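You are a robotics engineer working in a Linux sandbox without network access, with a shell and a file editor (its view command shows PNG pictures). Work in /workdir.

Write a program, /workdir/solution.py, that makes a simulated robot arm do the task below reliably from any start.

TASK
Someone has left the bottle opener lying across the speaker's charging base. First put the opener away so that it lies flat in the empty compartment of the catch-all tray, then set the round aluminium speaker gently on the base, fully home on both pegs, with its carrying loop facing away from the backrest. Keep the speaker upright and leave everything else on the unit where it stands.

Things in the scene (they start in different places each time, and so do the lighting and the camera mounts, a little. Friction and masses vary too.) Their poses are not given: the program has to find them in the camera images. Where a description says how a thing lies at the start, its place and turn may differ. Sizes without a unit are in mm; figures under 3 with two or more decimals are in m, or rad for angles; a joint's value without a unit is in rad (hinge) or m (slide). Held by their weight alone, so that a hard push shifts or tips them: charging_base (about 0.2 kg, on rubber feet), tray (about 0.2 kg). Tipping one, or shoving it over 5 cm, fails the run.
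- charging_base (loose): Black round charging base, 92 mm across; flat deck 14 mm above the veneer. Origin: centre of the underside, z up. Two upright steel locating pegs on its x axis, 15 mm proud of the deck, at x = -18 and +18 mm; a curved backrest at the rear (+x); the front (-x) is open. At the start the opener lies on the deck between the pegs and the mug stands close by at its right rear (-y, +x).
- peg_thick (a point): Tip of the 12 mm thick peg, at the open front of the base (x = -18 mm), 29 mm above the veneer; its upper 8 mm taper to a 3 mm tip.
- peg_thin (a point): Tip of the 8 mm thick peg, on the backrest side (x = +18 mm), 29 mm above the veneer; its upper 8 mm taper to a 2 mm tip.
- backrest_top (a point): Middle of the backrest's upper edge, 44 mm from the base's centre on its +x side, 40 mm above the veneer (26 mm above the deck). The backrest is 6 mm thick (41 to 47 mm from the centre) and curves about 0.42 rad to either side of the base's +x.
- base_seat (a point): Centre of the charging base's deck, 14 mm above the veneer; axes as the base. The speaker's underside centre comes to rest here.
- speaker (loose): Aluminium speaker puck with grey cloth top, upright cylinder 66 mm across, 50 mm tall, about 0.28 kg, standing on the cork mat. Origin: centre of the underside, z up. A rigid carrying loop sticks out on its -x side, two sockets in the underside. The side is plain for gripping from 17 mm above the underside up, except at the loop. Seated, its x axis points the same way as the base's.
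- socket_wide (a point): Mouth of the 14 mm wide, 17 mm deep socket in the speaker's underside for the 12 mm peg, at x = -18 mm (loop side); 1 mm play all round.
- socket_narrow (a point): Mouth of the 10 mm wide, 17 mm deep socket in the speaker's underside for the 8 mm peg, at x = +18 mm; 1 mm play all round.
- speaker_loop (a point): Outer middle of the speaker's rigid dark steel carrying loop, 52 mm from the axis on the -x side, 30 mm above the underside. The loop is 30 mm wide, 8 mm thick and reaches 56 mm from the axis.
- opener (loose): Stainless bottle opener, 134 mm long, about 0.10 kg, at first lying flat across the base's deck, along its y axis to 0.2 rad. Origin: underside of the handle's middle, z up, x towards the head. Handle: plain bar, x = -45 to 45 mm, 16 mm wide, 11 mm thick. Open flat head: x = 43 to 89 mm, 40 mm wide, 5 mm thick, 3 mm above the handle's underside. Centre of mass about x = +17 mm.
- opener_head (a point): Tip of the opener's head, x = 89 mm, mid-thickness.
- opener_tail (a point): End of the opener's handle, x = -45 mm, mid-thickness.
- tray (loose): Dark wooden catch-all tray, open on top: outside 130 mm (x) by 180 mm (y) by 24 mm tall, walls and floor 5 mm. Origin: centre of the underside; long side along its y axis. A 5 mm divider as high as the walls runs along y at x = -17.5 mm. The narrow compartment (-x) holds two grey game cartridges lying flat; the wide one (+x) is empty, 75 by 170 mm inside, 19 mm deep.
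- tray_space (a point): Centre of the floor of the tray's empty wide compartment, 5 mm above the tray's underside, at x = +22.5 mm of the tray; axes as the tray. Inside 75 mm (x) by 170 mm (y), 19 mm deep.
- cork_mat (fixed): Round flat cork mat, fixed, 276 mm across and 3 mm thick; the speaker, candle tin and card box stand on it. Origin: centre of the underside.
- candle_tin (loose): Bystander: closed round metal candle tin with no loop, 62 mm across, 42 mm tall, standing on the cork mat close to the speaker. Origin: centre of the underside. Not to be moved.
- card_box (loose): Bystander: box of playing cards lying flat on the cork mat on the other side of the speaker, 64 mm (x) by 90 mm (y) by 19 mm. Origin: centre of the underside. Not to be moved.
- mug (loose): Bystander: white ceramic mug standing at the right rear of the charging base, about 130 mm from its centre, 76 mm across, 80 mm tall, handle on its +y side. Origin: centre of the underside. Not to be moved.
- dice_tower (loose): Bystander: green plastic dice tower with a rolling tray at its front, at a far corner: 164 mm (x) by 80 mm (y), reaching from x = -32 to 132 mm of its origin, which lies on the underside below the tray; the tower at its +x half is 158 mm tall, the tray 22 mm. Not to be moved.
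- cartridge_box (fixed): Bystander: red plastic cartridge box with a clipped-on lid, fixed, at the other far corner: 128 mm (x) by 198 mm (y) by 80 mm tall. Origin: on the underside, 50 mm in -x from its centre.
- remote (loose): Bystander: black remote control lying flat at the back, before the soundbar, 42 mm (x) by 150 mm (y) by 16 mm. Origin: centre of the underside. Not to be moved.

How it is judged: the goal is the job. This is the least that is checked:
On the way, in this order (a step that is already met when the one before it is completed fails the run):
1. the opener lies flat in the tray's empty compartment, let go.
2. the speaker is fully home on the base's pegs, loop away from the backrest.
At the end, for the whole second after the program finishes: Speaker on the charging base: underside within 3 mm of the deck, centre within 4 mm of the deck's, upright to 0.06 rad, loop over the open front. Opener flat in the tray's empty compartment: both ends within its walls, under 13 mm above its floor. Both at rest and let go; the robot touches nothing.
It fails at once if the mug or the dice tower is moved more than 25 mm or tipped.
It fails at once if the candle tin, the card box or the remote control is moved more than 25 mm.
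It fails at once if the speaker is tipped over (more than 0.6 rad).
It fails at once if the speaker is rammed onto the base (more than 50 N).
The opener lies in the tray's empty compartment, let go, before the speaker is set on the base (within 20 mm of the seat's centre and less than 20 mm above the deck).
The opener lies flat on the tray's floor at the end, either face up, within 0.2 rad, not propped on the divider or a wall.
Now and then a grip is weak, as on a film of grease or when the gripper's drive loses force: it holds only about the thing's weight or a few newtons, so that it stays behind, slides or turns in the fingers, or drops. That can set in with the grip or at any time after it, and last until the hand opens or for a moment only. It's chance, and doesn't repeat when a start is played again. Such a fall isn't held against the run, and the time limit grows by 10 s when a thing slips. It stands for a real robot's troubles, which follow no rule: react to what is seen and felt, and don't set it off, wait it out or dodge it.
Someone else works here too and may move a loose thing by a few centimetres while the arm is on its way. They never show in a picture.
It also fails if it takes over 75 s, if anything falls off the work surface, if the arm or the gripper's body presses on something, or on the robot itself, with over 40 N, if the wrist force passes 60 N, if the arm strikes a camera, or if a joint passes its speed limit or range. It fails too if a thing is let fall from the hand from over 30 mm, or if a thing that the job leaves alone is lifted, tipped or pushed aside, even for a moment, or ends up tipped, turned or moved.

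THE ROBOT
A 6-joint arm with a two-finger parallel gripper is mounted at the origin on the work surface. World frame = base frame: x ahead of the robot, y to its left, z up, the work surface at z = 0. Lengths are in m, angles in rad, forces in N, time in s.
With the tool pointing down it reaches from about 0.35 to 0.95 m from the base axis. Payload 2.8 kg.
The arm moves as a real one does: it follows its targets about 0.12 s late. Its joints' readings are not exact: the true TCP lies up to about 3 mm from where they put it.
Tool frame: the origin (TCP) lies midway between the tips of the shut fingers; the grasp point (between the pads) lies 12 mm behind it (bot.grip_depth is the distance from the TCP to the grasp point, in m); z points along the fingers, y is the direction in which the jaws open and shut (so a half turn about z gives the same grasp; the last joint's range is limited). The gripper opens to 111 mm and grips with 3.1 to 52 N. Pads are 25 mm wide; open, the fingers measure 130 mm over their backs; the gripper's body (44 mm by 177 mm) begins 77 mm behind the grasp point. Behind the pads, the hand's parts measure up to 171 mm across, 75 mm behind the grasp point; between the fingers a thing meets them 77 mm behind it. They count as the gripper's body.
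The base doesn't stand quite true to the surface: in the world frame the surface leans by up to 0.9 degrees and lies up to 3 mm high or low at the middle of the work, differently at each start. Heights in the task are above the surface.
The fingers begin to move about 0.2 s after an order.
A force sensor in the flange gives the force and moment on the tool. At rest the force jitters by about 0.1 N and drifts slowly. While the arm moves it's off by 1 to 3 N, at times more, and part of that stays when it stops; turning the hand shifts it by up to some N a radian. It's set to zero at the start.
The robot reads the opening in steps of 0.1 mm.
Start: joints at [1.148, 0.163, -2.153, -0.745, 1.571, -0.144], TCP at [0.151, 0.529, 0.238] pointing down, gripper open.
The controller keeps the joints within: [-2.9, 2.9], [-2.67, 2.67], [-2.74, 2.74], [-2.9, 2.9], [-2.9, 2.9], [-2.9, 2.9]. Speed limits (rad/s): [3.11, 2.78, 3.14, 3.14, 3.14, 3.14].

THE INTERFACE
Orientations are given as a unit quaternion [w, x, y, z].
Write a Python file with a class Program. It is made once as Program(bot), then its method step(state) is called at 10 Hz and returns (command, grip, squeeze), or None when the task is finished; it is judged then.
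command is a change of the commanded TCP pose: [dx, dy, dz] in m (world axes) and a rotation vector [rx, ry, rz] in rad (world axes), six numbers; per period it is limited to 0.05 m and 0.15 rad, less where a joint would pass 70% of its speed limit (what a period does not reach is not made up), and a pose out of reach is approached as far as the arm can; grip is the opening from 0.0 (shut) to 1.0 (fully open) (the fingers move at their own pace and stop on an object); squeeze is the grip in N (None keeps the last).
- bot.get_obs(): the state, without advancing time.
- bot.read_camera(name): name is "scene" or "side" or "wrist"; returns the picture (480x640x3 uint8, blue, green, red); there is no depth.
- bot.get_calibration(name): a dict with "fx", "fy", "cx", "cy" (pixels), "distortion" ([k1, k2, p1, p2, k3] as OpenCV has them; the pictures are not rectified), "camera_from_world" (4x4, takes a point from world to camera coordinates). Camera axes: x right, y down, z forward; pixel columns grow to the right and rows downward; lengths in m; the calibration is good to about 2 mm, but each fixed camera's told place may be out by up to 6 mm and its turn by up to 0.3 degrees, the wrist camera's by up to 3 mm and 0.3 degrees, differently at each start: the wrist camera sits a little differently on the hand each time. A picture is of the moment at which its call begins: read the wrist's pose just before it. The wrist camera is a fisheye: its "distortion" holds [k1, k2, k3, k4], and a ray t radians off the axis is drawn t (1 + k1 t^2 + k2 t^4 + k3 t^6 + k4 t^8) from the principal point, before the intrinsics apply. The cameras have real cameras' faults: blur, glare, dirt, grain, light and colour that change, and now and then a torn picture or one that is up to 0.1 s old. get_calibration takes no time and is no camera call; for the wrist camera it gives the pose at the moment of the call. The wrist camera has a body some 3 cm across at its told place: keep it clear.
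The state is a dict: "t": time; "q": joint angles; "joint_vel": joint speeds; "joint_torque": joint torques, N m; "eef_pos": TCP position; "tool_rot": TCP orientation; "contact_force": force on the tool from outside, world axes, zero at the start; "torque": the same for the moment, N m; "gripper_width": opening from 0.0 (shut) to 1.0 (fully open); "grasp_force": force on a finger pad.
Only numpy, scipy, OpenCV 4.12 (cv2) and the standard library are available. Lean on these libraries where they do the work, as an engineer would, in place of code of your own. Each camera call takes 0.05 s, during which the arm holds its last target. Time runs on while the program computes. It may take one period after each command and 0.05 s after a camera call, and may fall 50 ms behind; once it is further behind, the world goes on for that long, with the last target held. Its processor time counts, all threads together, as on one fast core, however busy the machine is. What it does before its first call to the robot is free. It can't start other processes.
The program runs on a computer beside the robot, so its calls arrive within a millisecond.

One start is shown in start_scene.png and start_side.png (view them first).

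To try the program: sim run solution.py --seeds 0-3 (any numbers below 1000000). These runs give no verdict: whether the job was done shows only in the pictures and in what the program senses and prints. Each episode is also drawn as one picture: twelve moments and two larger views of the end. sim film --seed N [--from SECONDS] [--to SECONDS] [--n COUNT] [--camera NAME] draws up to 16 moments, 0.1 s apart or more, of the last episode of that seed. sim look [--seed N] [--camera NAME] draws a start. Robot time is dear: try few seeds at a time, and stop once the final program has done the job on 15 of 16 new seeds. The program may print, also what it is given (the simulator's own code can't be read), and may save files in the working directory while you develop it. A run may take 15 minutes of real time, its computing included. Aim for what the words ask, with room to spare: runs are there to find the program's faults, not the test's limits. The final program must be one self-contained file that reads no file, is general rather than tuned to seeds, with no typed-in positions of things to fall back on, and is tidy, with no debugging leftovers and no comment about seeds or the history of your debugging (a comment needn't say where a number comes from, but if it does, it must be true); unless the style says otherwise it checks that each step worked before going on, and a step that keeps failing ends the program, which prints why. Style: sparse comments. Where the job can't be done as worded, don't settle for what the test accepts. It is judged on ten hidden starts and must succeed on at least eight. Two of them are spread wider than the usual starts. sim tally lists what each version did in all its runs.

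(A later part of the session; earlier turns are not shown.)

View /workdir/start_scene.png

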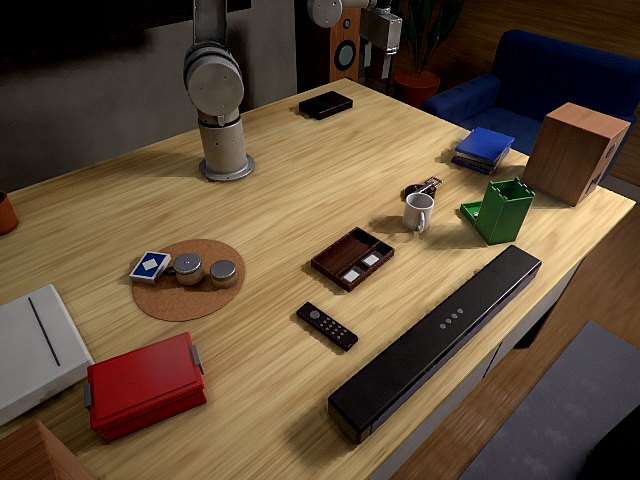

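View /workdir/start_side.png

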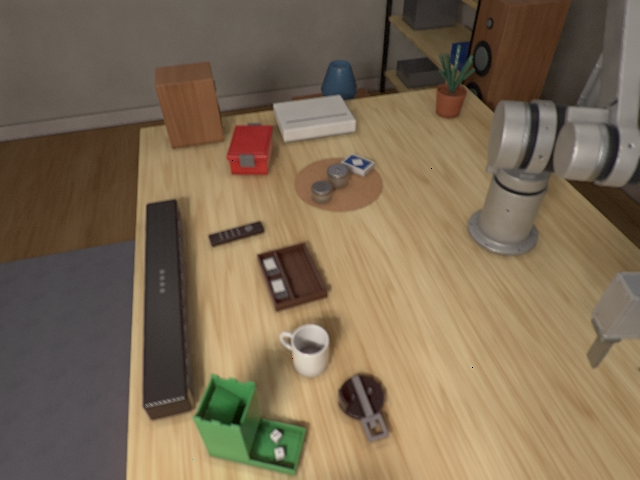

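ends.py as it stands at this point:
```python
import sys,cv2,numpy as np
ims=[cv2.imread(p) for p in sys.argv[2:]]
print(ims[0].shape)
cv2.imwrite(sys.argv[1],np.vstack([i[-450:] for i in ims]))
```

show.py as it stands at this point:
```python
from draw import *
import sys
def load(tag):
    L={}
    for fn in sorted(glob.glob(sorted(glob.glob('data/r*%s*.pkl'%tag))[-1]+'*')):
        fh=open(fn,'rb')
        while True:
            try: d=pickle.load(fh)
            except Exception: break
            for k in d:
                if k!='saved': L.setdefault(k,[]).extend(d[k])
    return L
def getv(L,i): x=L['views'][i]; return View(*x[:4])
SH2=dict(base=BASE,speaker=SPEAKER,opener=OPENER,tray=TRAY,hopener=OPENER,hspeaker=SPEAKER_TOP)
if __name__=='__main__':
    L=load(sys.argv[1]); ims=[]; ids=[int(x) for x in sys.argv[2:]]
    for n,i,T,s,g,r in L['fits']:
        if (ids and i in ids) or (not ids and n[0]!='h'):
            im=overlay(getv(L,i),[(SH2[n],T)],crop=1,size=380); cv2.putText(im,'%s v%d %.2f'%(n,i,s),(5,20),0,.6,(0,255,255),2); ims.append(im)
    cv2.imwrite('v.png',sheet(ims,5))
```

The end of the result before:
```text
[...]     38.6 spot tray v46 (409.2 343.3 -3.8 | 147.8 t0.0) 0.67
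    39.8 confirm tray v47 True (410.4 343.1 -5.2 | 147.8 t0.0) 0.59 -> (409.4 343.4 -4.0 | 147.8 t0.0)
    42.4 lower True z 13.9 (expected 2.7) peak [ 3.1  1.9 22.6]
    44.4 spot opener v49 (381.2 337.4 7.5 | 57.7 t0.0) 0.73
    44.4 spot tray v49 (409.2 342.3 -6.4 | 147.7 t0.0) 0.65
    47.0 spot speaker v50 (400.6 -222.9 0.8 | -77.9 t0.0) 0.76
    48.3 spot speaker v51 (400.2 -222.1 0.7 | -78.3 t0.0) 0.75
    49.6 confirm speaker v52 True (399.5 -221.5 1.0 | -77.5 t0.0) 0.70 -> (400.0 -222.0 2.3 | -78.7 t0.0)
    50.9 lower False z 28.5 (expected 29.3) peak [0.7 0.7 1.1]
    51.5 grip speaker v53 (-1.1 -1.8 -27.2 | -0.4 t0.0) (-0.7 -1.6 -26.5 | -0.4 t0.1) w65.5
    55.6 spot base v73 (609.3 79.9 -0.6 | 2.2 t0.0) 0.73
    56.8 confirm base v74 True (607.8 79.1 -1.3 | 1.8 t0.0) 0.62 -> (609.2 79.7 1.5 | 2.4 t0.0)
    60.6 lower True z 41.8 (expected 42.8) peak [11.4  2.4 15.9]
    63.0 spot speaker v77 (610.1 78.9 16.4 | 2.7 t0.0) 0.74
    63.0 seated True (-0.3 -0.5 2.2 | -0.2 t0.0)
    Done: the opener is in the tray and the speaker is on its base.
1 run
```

```bash
cd /workdir && md5sum solution.py; sim run solution.py --seeds 400-403 2>&1 | grep -v drawn;  python3 ends.py e1.png $(ls pics/film_*_40[0-3].png)
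```

View /workdir/e1.png

```text
d6704f08e845dd9d26126f992468daec  solution.py
seed 400: ran (41.53 s, 2.17 s of it while the program computed)
  peaks (forces smoothed over 0.04 s; joint_speed as a share of its limit): {'wrist_N': 13.52, 'joint_speed': 0.44}
  printed:
    Done: the opener is in the tray and the speaker is on its base.
seed 401: ran (42.91 s, 1.86 s of it while the program computed)
  peaks (forces smoothed over 0.04 s; joint_speed as a share of its limit): {'wrist_N': 31.06, 'joint_speed': 0.54}; upsets: ['tray was moved 19 mm at 13.8 s']
  printed:
    Done: the opener is in the tray and the speaker is on its base.
seed 402: ran (42.54 s, 1.74 s of it while the program computed)
  peaks (forces smoothed over 0.04 s; joint_speed as a share of its limit): {'wrist_N': 17.17, 'joint_speed': 0.47}; upsets: ['tray was moved 20 mm at 1.0 s']
  printed:
    Done: the opener is in the tray and the speaker is on its base.
seed 403: ran (44.13 s, 2.62 s of it while the program computed)
  peaks (forces smoothed over 0.04 s; joint_speed as a share of its limit): {'wrist_N': 11.02, 'joint_speed': 0.41}
  printed:
    Done: the opener is in the tray and the speaker is on its base.
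4 run
(1125, 1200, 3)
```

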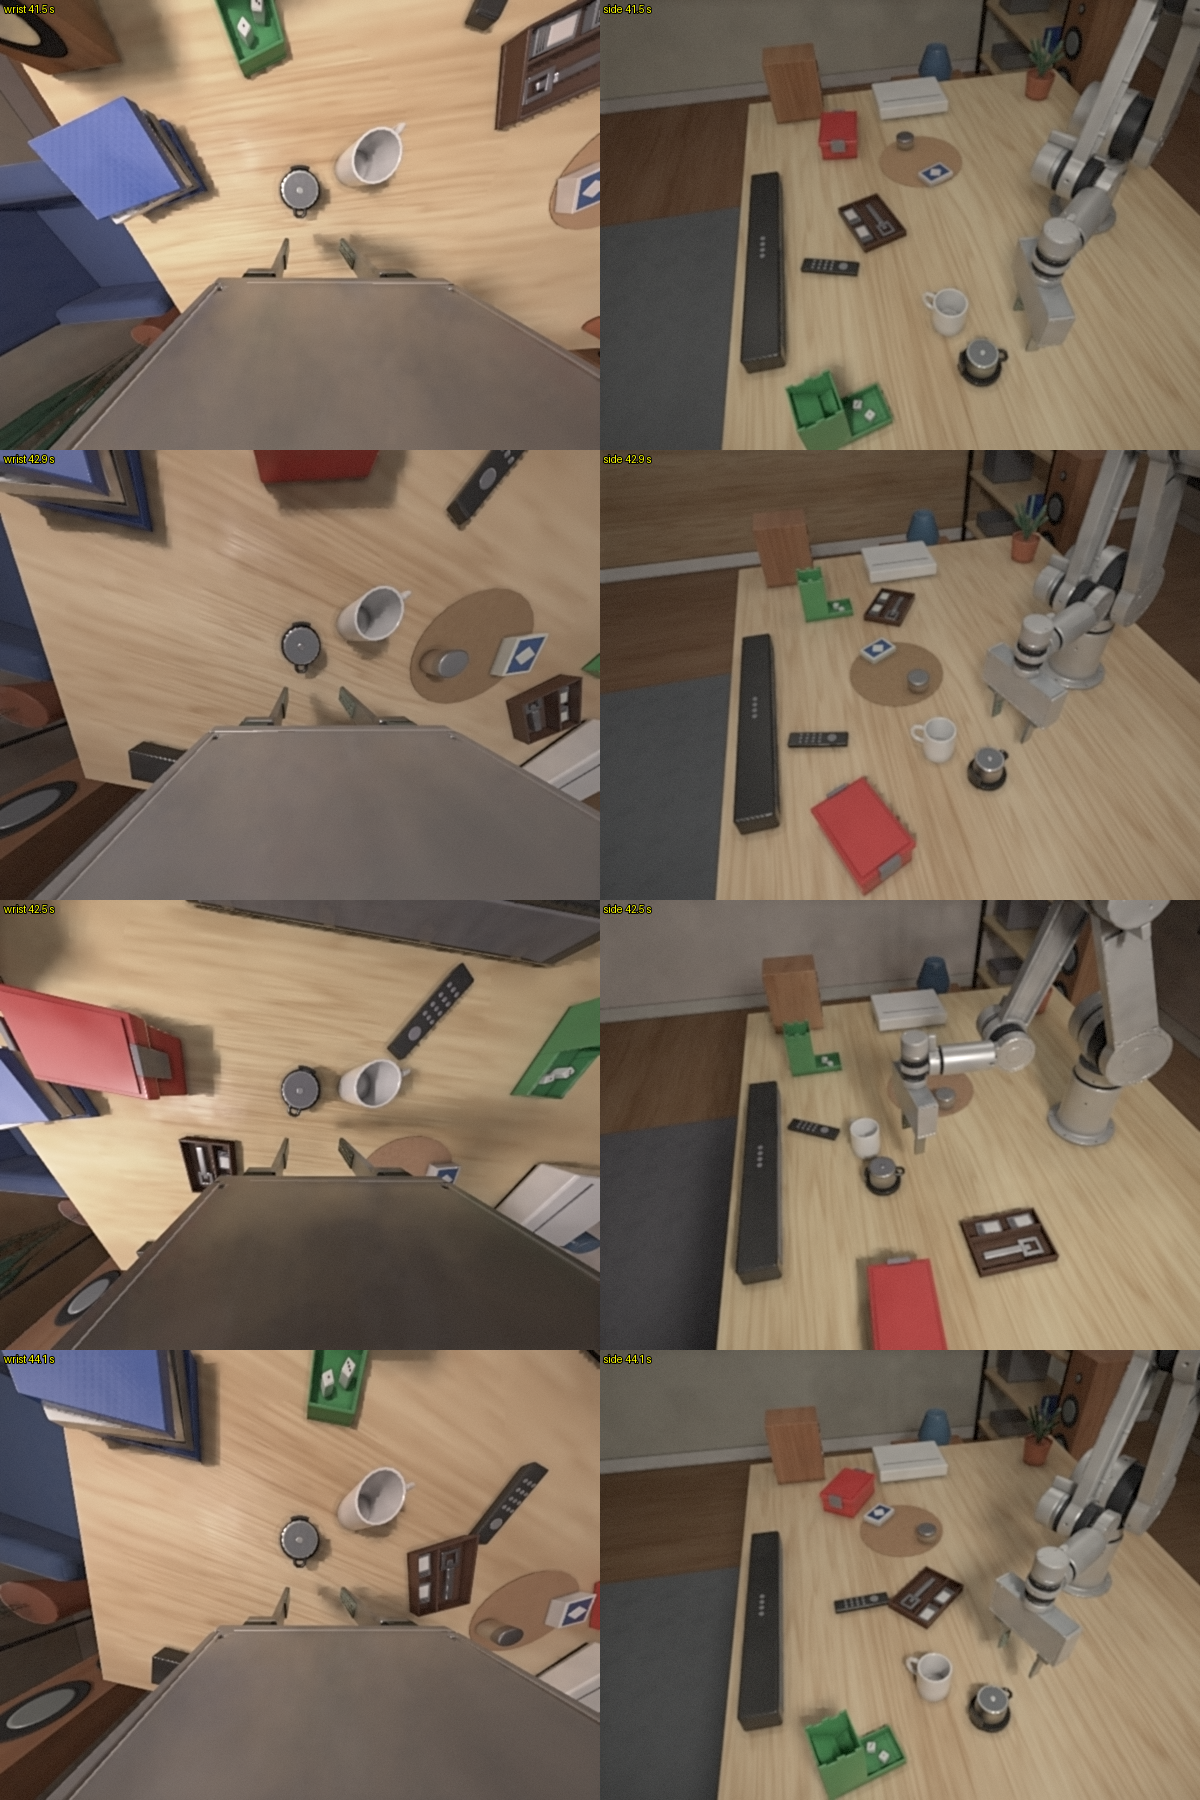

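```bash
cd /workdir && sim run solution.py --seeds 404-407 2>&1 | grep -v drawn;  python3 ends.py e1.png $(ls pics/film_*_40[4-7].png)
```

View /workdir/e1.png

```text
seed 404: ran (39.75 s, 1.95 s of it while the program computed)
  peaks (forces smoothed over 0.04 s; joint_speed as a share of its limit): {'wrist_N': 32.61, 'joint_speed': 0.53}; upsets: ['tray was moved 27 mm at 12.4 s']
  printed:
    Done: the opener is in the tray and the speaker is on its base.
seed 405: ran (58.3 s, 3.25 s of it while the program computed)
  peaks (forces smoothed over 0.04 s; joint_speed as a share of its limit): {'wrist_N': 50.82, 'joint_speed': 0.58}
  printed:
    Done: the opener is in the tray and the speaker is on its base.
seed 406: ran (45.94 s, 2.14 s of it while the program computed)
  peaks (forces smoothed over 0.04 s; joint_speed as a share of its limit): {'wrist_N': 16.22, 'joint_speed': 0.44}
  printed:
    Done: the opener is in the tray and the speaker is on its base.
seed 407: ran (41.11 s, 1.56 s of it while the program computed)
  peaks (forces smoothed over 0.04 s; joint_speed as a share of its limit): {'wrist_N': 15.86, 'joint_speed': 0.54}
  printed:
    Done: the opener is in the tray and the speaker is on its base.
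4 run
(1125, 1200, 3)
```

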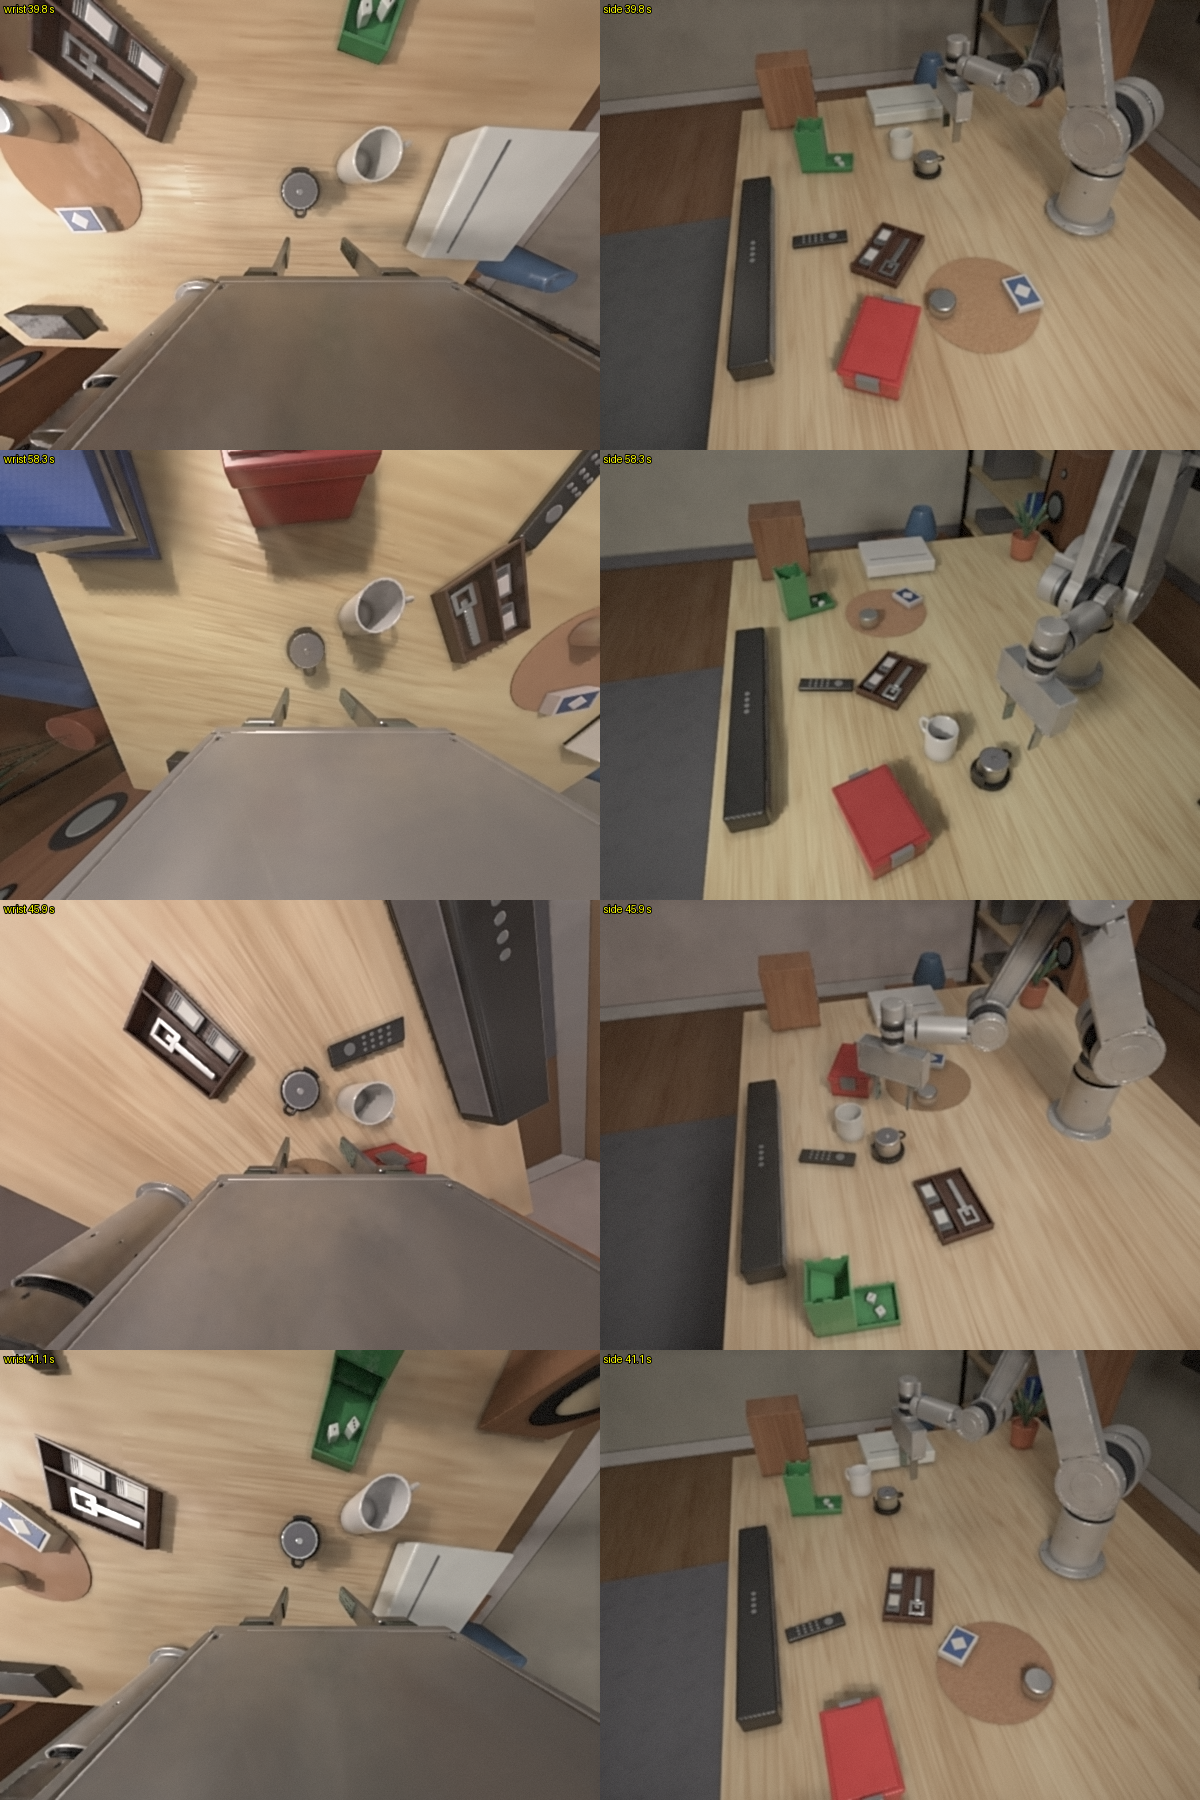

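```bash
cd /workdir && sim run dev.py --seeds 405 | grep -v drawn; cat st.py
```

```bash
cd /workdir && cp $(ls pics/film_*_405.png | head -1) f.png; ls pics/*405*
```

View /workdir/f.png

```text
seed 405: ran (41.9 s, 2.3 s of it while the program computed)
  peaks (forces smoothed over 0.04 s; joint_speed as a share of its limit): {'wrist_N': 41.69, 'joint_speed': 0.58}
  printed:
    log 227956_319499
    5.7 spot opener v3 (363.1 286.3 12.0 | 107.8 t0.0) 0.74
    5.7 spot base v3 (361.1 292.0 -7.5 | 22.1 t0.0) 0.63
    6.8 confirm opener v4 True (363.0 286.5 10.7 | 107.7 t0.0) 0.74 -> (363.0 286.7 9.3 | 107.7 t0.0)
    9.2 lower False z 14.3 (expected 13.8) peak [1.  1.3 1.2]
    10.0 grip opener v5 (21.0 -1.3 -4.9 | 0.1 t0.0) (20.8 -1.2 -4.4 | 0.5 t2.3) w15.7
    13.8 spot tray v23 (517.2 -57.4 -3.7 | 138.3 t0.0) 0.76
    14.8 confirm tray v24 True (516.2 -57.1 -5.5 | 138.3 t0.0) 0.72 -> (516.8 -57.6 -4.2 | 138.3 t0.0)
    18.3 lower True z 8.4 (expected 5.7) peak [ 4.3  1.3 13.4]
    20.4 spot opener v26 (486.9 -59.3 3.1 | 49.4 t0.0) 0.76
    20.4 spot tray v26 (517.2 -58.0 -3.3 | 138.3 t0.0) 0.75
    22.9 spot speaker v27 (461.9 -388.5 0.3 | 110.3 t0.0) 0.76
    26.1 spot speaker v28 (465.0 -388.4 0.3 | 110.2 t0.0) 0.73
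    27.5 confirm speaker v29 True (465.1 -387.8 1.8 | 110.3 t0.0) 0.66 -> (465.1 -388.4 0.8 | 110.1 t0.0)
    28.8 lower False z 26.2 (expected 27.8) peak [1.6 0.7 0.9]
    29.4 grip speaker v30 (-0.5 -1.3 -27.4 | 11.2 t0.0) (-1.8 -1.3 -29.8 | 11.2 t0.0) w65.5
    34.3 spot base v55 (358.9 290.7 -10.0 | 21.9 t0.0) 0.78
    35.5 confirm base v56 True (358.8 290.8 -7.6 | 21.9 t0.0) 0.62 -> (358.8 290.6 -7.9 | 21.9 t0.0)
    38.4 lower True z 39.5 (expected 33.5) peak [15.1 17.9 38.7]
    40.5 spot speaker v59 (358.5 291.0 10.6 | 22.4 t0.0) 0.76
    40.5 seated True (1.1 1.3 4.4 | 0.1 t0.0)
    Done: the opener is in the tray and the speaker is on its base.
1 run
from show import *
np.set_printoptions(suppress=True,precision=1,linewidth=200,floatmode='fixed')
L=load(sys.argv[1])
for rg in sys.argv[2:]:
    a,b=map(float,rg.split('-'))
    for s,t in L['steps']:
        if a<=s['t']<=b: print('%.2f'%s['t'],t[:3]*1e3,(s['eef_pos']-t[:3])*1e3,'F',s['contact_force'],'M',s['torque']*100,'w%.1f g%.1f'%(s['gripper_width']*111,s['grasp_force']))
    for e in L['ev']:
        if a<=float(e.split()[0])<=b: print(e)
    print()
```

```text
pics/film_91_405.png
pics/film_92_405.png
```

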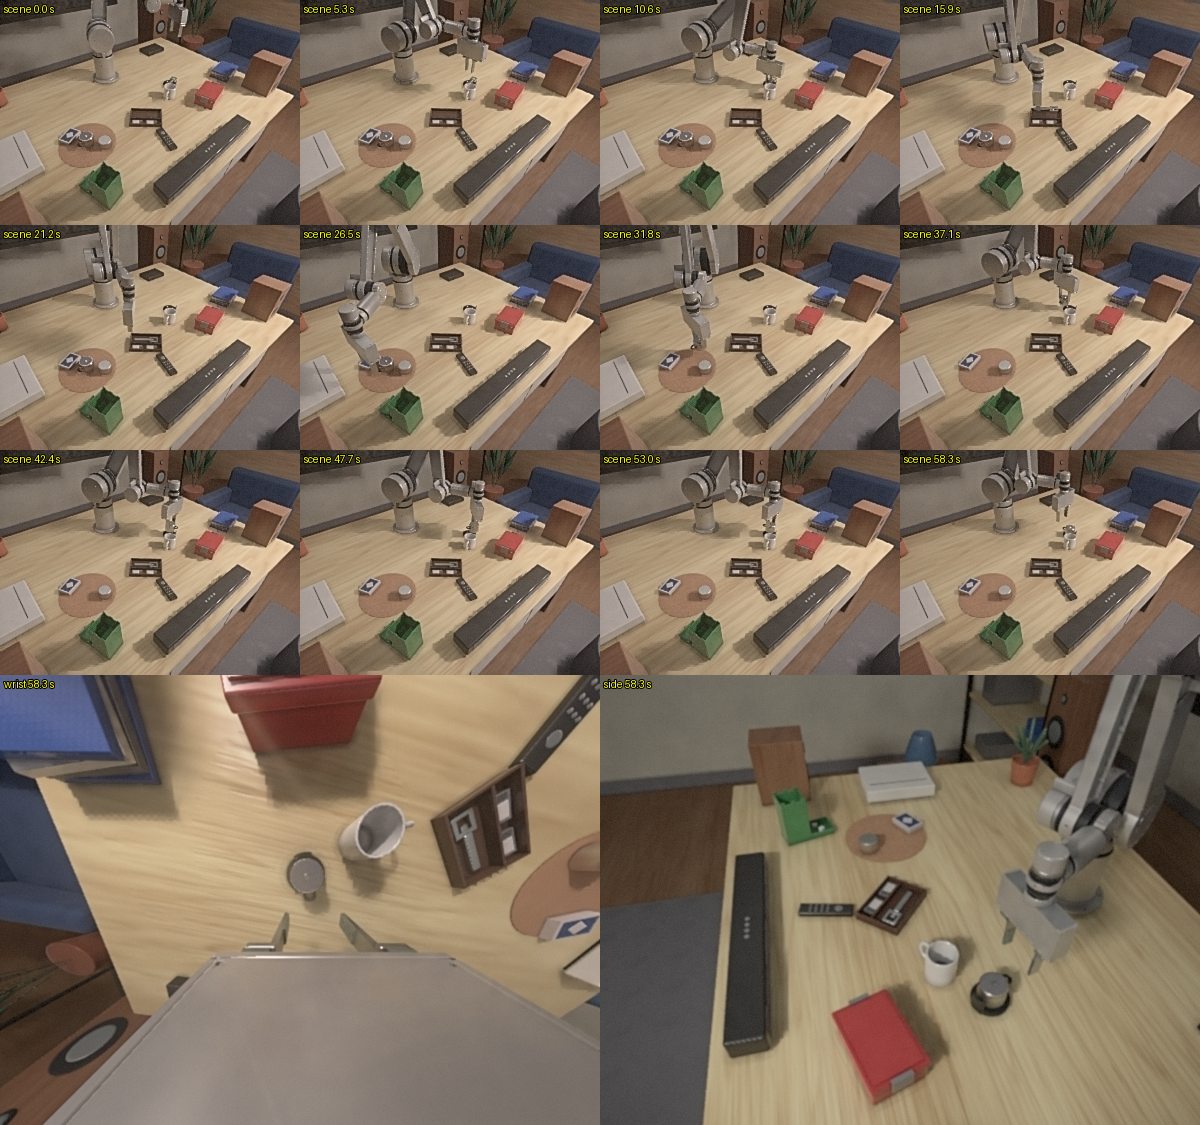

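```bash
cd /workdir && python3 st.py 227956 35.4-39.6; python3 show.py 227956 29 31 55 56 58 59; for f in $(ls data/r*.pkl | tail -16); do python3 - $f <<'E'
from show import *
L=load(sys.argv[1][6:-4]); ev=L.get('ev',[]); k=[i for i,e in enumerate(ev) if 'grip speaker' in e]
if k: print(sys.argv[1],[e for e in ev[k[0]:] if ' lower' in e or 'seated' in e])
E
done
```

View /workdir/v.png

```text
35.70 [357.6 291.7  69.2] [0.1 0.6 1.7] F [ 2.1 -1.0 -4.8] M [-3.7  3.1 -5.5] w65.5 g40.0
35.80 [359.0 292.0  69.2] [-0.4  0.9  1.9] F [ 2.0 -0.5 -3.8] M [-2.9  2.8 -7.0] w65.5 g40.0
35.90 [359.0 292.0  69.2] [1.0 1.5 2.3] F [ 3.2 -0.2 -4.1] M [-2.6 -0.5 -9.0] w65.5 g40.0
36.00 [359.0 292.0  69.2] [1.2 1.6 2.4] F [ 2.8 -0.7 -4.4] M [-4.1  2.8 -8.9] w65.5 g40.0
36.10 [359.0 292.0  69.2] [1.2 1.6 2.3] F [ 2.5 -0.4 -4.2] M [-2.3  1.5 -8.8] w65.5 g40.0
36.20 [359.0 292.0  64.2] [1.1 1.5 6.3] F [ 2.8 -0.5 -4.2] M [-3.7  4.7 -9.2] w65.5 g40.0
36.30 [359.0 292.0  59.2] [1.8 1.9 8.1] F [ 2.2 -1.3 -3.4] M [-0.4  2.1 -7.3] w65.5 g40.0
36.40 [359.0 292.0  54.2] [1.4 1.1 6.2] F [ 2.3 -0.6 -2.1] M [ 4.1  6.4 -7.7] w65.5 g40.0
36.50 [359.0 292.0  53.5] [ 1.1 -0.0  0.8] F [ 2.2 -0.9 -3.8] M [ 0.2  3.3 -7.4] w65.5 g40.0
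36.60 [359.0 292.0  52.3] [ 1.2 -0.5 -0.3] F [ 2.2 -1.1 -4.1] M [-0.6  4.5 -6.6] w65.5 g40.0
36.70 [359.0 292.0  51.1] [2.4 0.1 2.0] F [ 1.9  0.0 -3.5] M [-1.6  2.2 -7.1] w65.5 g40.0
36.80 [359.0 292.0  49.9] [2.9 0.4 3.2] F [ 2.2  0.1 -3.7] M [-3.2  2.8 -7.4] w65.5 g40.0
36.90 [359.0 292.0  48.7] [2.3 0.0 2.9] F [ 2.7  0.2 -3.9] M [-4.4  3.0 -9.7] w65.5 g40.0
37.00 [359.0 292.0  47.5] [ 1.0 -0.7  2.1] F [ 1.6 -0.6 -3.9] M [-2.5  3.2 -7.4] w65.5 g40.0
37.10 [359.0 292.0  46.3] [ 0.4 -1.1  1.8] F [ 2.8 -0.1 -3.6] M [-1.7  4.8 -9.7] w65.5 g40.0
37.20 [359.0 292.0  45.1] [ 0.2 -1.2  1.7] F [ 2.6 -0.4 -3.8] M [-1.1  4.7 -9.8] w65.5 g40.0
37.30 [359.0 292.0  43.9] [ 0.0 -1.2  1.7] F [ 2.9  1.1 -3.0] M [19.2  3.1 -8.1] w65.5 g40.0
37.40 [359.0 292.0  42.7] [ 0.0 -1.2  1.8] F [ 2.3  1.6 -2.4] M [38.7  0.1 -8.1] w65.5 g40.0
37.50 [359.0 292.0  41.5] [-0.4 -1.4  1.5] F [ 2.5  1.6 -2.7] M [33.1 -6.4 -9.7] w65.5 g40.0
37.60 [359.0 292.0  40.3] [-0.6 -1.6  1.4] F [ 3.0  1.5 -3.3] M [ 30.1 -12.1 -10.2] w65.5 g40.0
37.70 [359.0 292.0  39.1] [-0.9 -1.7  1.2] F [ 3.5  0.8 -3.2] M [ 27.0 -18.3  -8.5] w65.5 g40.0
37.80 [359.0 292.0  37.9] [-1.3 -1.8  1.0] F [ 3.5  0.3 -3.3] M [ 24.7 -19.8  -8.3] w65.5 g40.0
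37.90 [359.0 292.0  36.7] [-1.7 -1.5  1.1] F [-2.3 -9.9 15.7] M [-183.3   94.8  -12.2] w65.5 g40.0
38.00 [359.0 292.0  39.3] [-1.4 -1.4 -1.6] F [-12.6 -18.3  34.5] M [-343.8  300.6  -14.6] w65.5 g40.0
38.10 [359.0 292.0  40.1] [-1.4 -1.3 -2.3] F [-10.0 -16.5  25.1] M [-322.6  249.2  -15.3] w65.5 g40.0
38.20 [359.0 292.0  40.9] [-1.4 -1.2 -2.9] F [ 1.1 -2.7  1.7] M [-34.6  34.5  -8.0] w65.5 g40.0
38.30 [359.0 292.0  41.7] [-1.6 -1.2 -3.5] F [ 3.0 -1.0 -3.8] M [ 1.9 -3.1 -8.9] w65.5 g40.0
38.40 [359.0 292.0  39.3] [-1.3 -0.4  0.2] F [ 2.6 -0.7 -3.6] M [ 1.3  2.9 -8.5] w65.5 g40.0
38.65 [359.0 292.0  39.3] [-0.5  0.6  0.8] F [ 1.7 -1.9 -4.5] M [-30.3  10.9  -7.6] w65.5 g40.0
38.75 [359.0 292.0  39.3] [-0.4  0.9  0.8] F [ 2.1 -1.5 -4.0] M [-26.8   9.4  -8.5] w65.5 g40.0
38.85 [359.0 292.0  39.3] [-0.1  1.2  1.0] F [ 1.9  0.1 -0.9] M [-3.1  2.4 -7.0] w73.0 g0.0
38.95 [359.0 292.0  39.3] [-0.0  1.3  1.0] F [ 1.9 -0.2 -1.1] M [-4.2  3.7 -6.9] w82.3 g0.0
39.05 [359.0 292.0  43.5] [-0.0  1.2 -3.1] F [ 2.1 -0.2 -1.1] M [-3.6  3.5 -6.8] w83.8 g0.0
39.15 [359.0 292.0  53.4] [ -0.3   1.1 -11.8] F [ 2.2 -0.1 -2.3] M [-4.8  3.3 -9.1] w84.0 g0.0
39.25 [359.0 292.0  65.3] [ -0.3   1.1 -16.0] F [ 2.4 -1.2 -2.2] M [-4.0  3.5 -7.7] w84.0 g0.0
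39.35 [359.0 292.0  75.2] [  1.4   2.1 -12.4] F [ 1.7 -0.1 -0.7] M [-3.3  1.8 -5.4] w84.0 g0.0
39.45 [359.0 292.0  79.3] [ 2.6  2.7 -4.3] F [ 2.6 -0.3 -1.1] M [-3.9  3.2 -6.3] w84.0 g0.0
39.55 [359.0 292.0  82.9] [ 2.5  2.7 -1.5] F [ 2.3 -0.6 -0.6] M [-1.4  4.1 -6.5] w84.0 g0.0
35.5 confirm base v56 True (358.8 290.8 -7.6 | 21.9 t0.0) 0.62 -> (358.8 290.6 -7.9 | 21.9 t0.0)
35.6 .track speaker v57 True True 0.0mm 0.000 0.69
38.4 lower True z 39.5 (expected 33.5) peak [15.1 17.9 38.7]
38.5 .track speaker v58 True True 0.0mm 0.000 0.73

data/r224134_359207.pkl ['39.1 lower [-2.7  2.4  5.9] z 40.2 (expected 37.2) peak [ 3.7  4.2 10.6]']
data/r224455_300992.pkl ['33.9 lower [-7.6 -0.9 18.6] z 48.8 (expected 39.4) peak [16.9  9.9 32.2]', '35.4 lower [-5.3 -6.2 19.3] z 48.9 (expected 39.4) peak [17.5 15.5 41.4]', '37.0 lower [-16.9  -8.2  33.8] z 47.4 (expected 39.4) peak [22.5 13.8 43.9]', '38.5 lower [-17.1 -14.9  40.7] z 48.0 (expected 39.4) peak [20.5 16.3 47.9]', '43.5 lower [-1.1  0.5  5.9] z 59.4 (expected 39.3) peak [1.1 0.8 5.9]', '45.9 lower [-12.1 -10.9  26. ] z 49.6 (expected 39.3) peak [15.5 13.3 35. ]', '47.4 lower [-17.6  -7.1  32.7] z 47.5 (expected 39.3) peak [18.7  7.1 39.4]', '48.9 lower [-15.8 -11.7  37.2] z 48.4 (expected 39.3) peak [28.5 19.2 54.2]', '55.3 lower [-11.   -7.4  21.8] z 47.7 (expected 39.9) peak [20.5 11.9 36.4]', '56.7 lower [-16.1 -14.9  37.2] z 47.4 (expected 39.9) peak [17.  15.3 43.1]', '58.3 lower [-16.4 -14.5  39.4] z 48.5 (expected 39.9) peak [21.8 18.1 48.6]', '59.7 lower [-13.2 -11.8  32.1] z 47.6 (expected 39.9) peak [13.9 11.8 40.6]', '64.7 lower [-4.9 -3.  26.9] z 59.2 (expected 39.1) peak [ 4.8  3.  27.3]', '66.8 lower [-3.9 -3.7 14.2] z 47.4 (expected 39.1) peak [15.  10.3 32.6]', '68.4 lower [-20.  -16.4  45.2] z 48.2 (expected 39.1) peak [22.5 18.6 51.6]', '69.8 lower [-13.5 -12.3  36. ] z 47.6 (expected 39.1) peak [20.  17.5 46.9]']
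data/r224622_348716.pkl ['41.7 lower [-9.3  4.  17.8] z 41.8 (expected 40.7) peak [12.9  5.7 23.5]']
data/r224924_300992.pkl ['34.1 lower False z 25.2 (expected 25.8) peak [1.3 0.9 1. ]', '43.2 lower True z 41.0 (expected 42.7) peak [ 4.   5.3 11.9]', '45.5 seated True (0.9 0.6 -0.3 | -0.1 t0.0)']
data/r224931_314730.pkl ['38.4 lower True z 46.1 (expected 41.8) peak [10.2 13.  31.7]', '40.7 seated True (0.0 -0.3 2.2 | -0.7 t0.0)']
data/r225090_305483.pkl ['39.8 lower True z 34.4 (expected 31.9) peak [ 7.3  2.8 13.7]', '42.1 seated True (0.4 0.9 1.2 | -0.4 t0.0)']
data/r225090_320813.pkl ['43.9 lower True z 37.4 (expected 37.5) peak [13.3  1.8 20.3]', '46.1 seated True (-0.0 0.8 0.8 | 1.0 t0.0)']
data/r225090_334842.pkl ['48.2 lower True z 35.4 (expected 33.1) peak [4.7 1.9 9.5]', '50.5 seated True (0.6 0.3 0.2 | 0.2 t0.0)']
data/r226253_308640.pkl ['37.1 lower True z 49.9 (expected 45.0) peak [ 0.9  6.6 11.1]', '39.2 seated True (0.7 0.8 2.2 | 0.1 t0.0)']
data/r227431_320085.pkl ['33.9 lower True z 44.2 (expected 42.1) peak [2.9 2.3 6.7]', '36.2 seated True (-0.1 0.3 2.3 | -0.4 t0.0)']
data/r227505_320085.pkl ['60.6 lower True z 41.8 (expected 42.8) peak [11.4  2.4 15.9]', '63.0 seated True (-0.3 -0.5 2.2 | -0.2 t0.0)']
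data/r227956_319499.pkl ['38.4 lower True z 39.5 (expected 33.5) peak [15.1 17.9 38.7]', '40.5 seated True (1.1 1.3 4.4 | 0.1 t0.0)']
```

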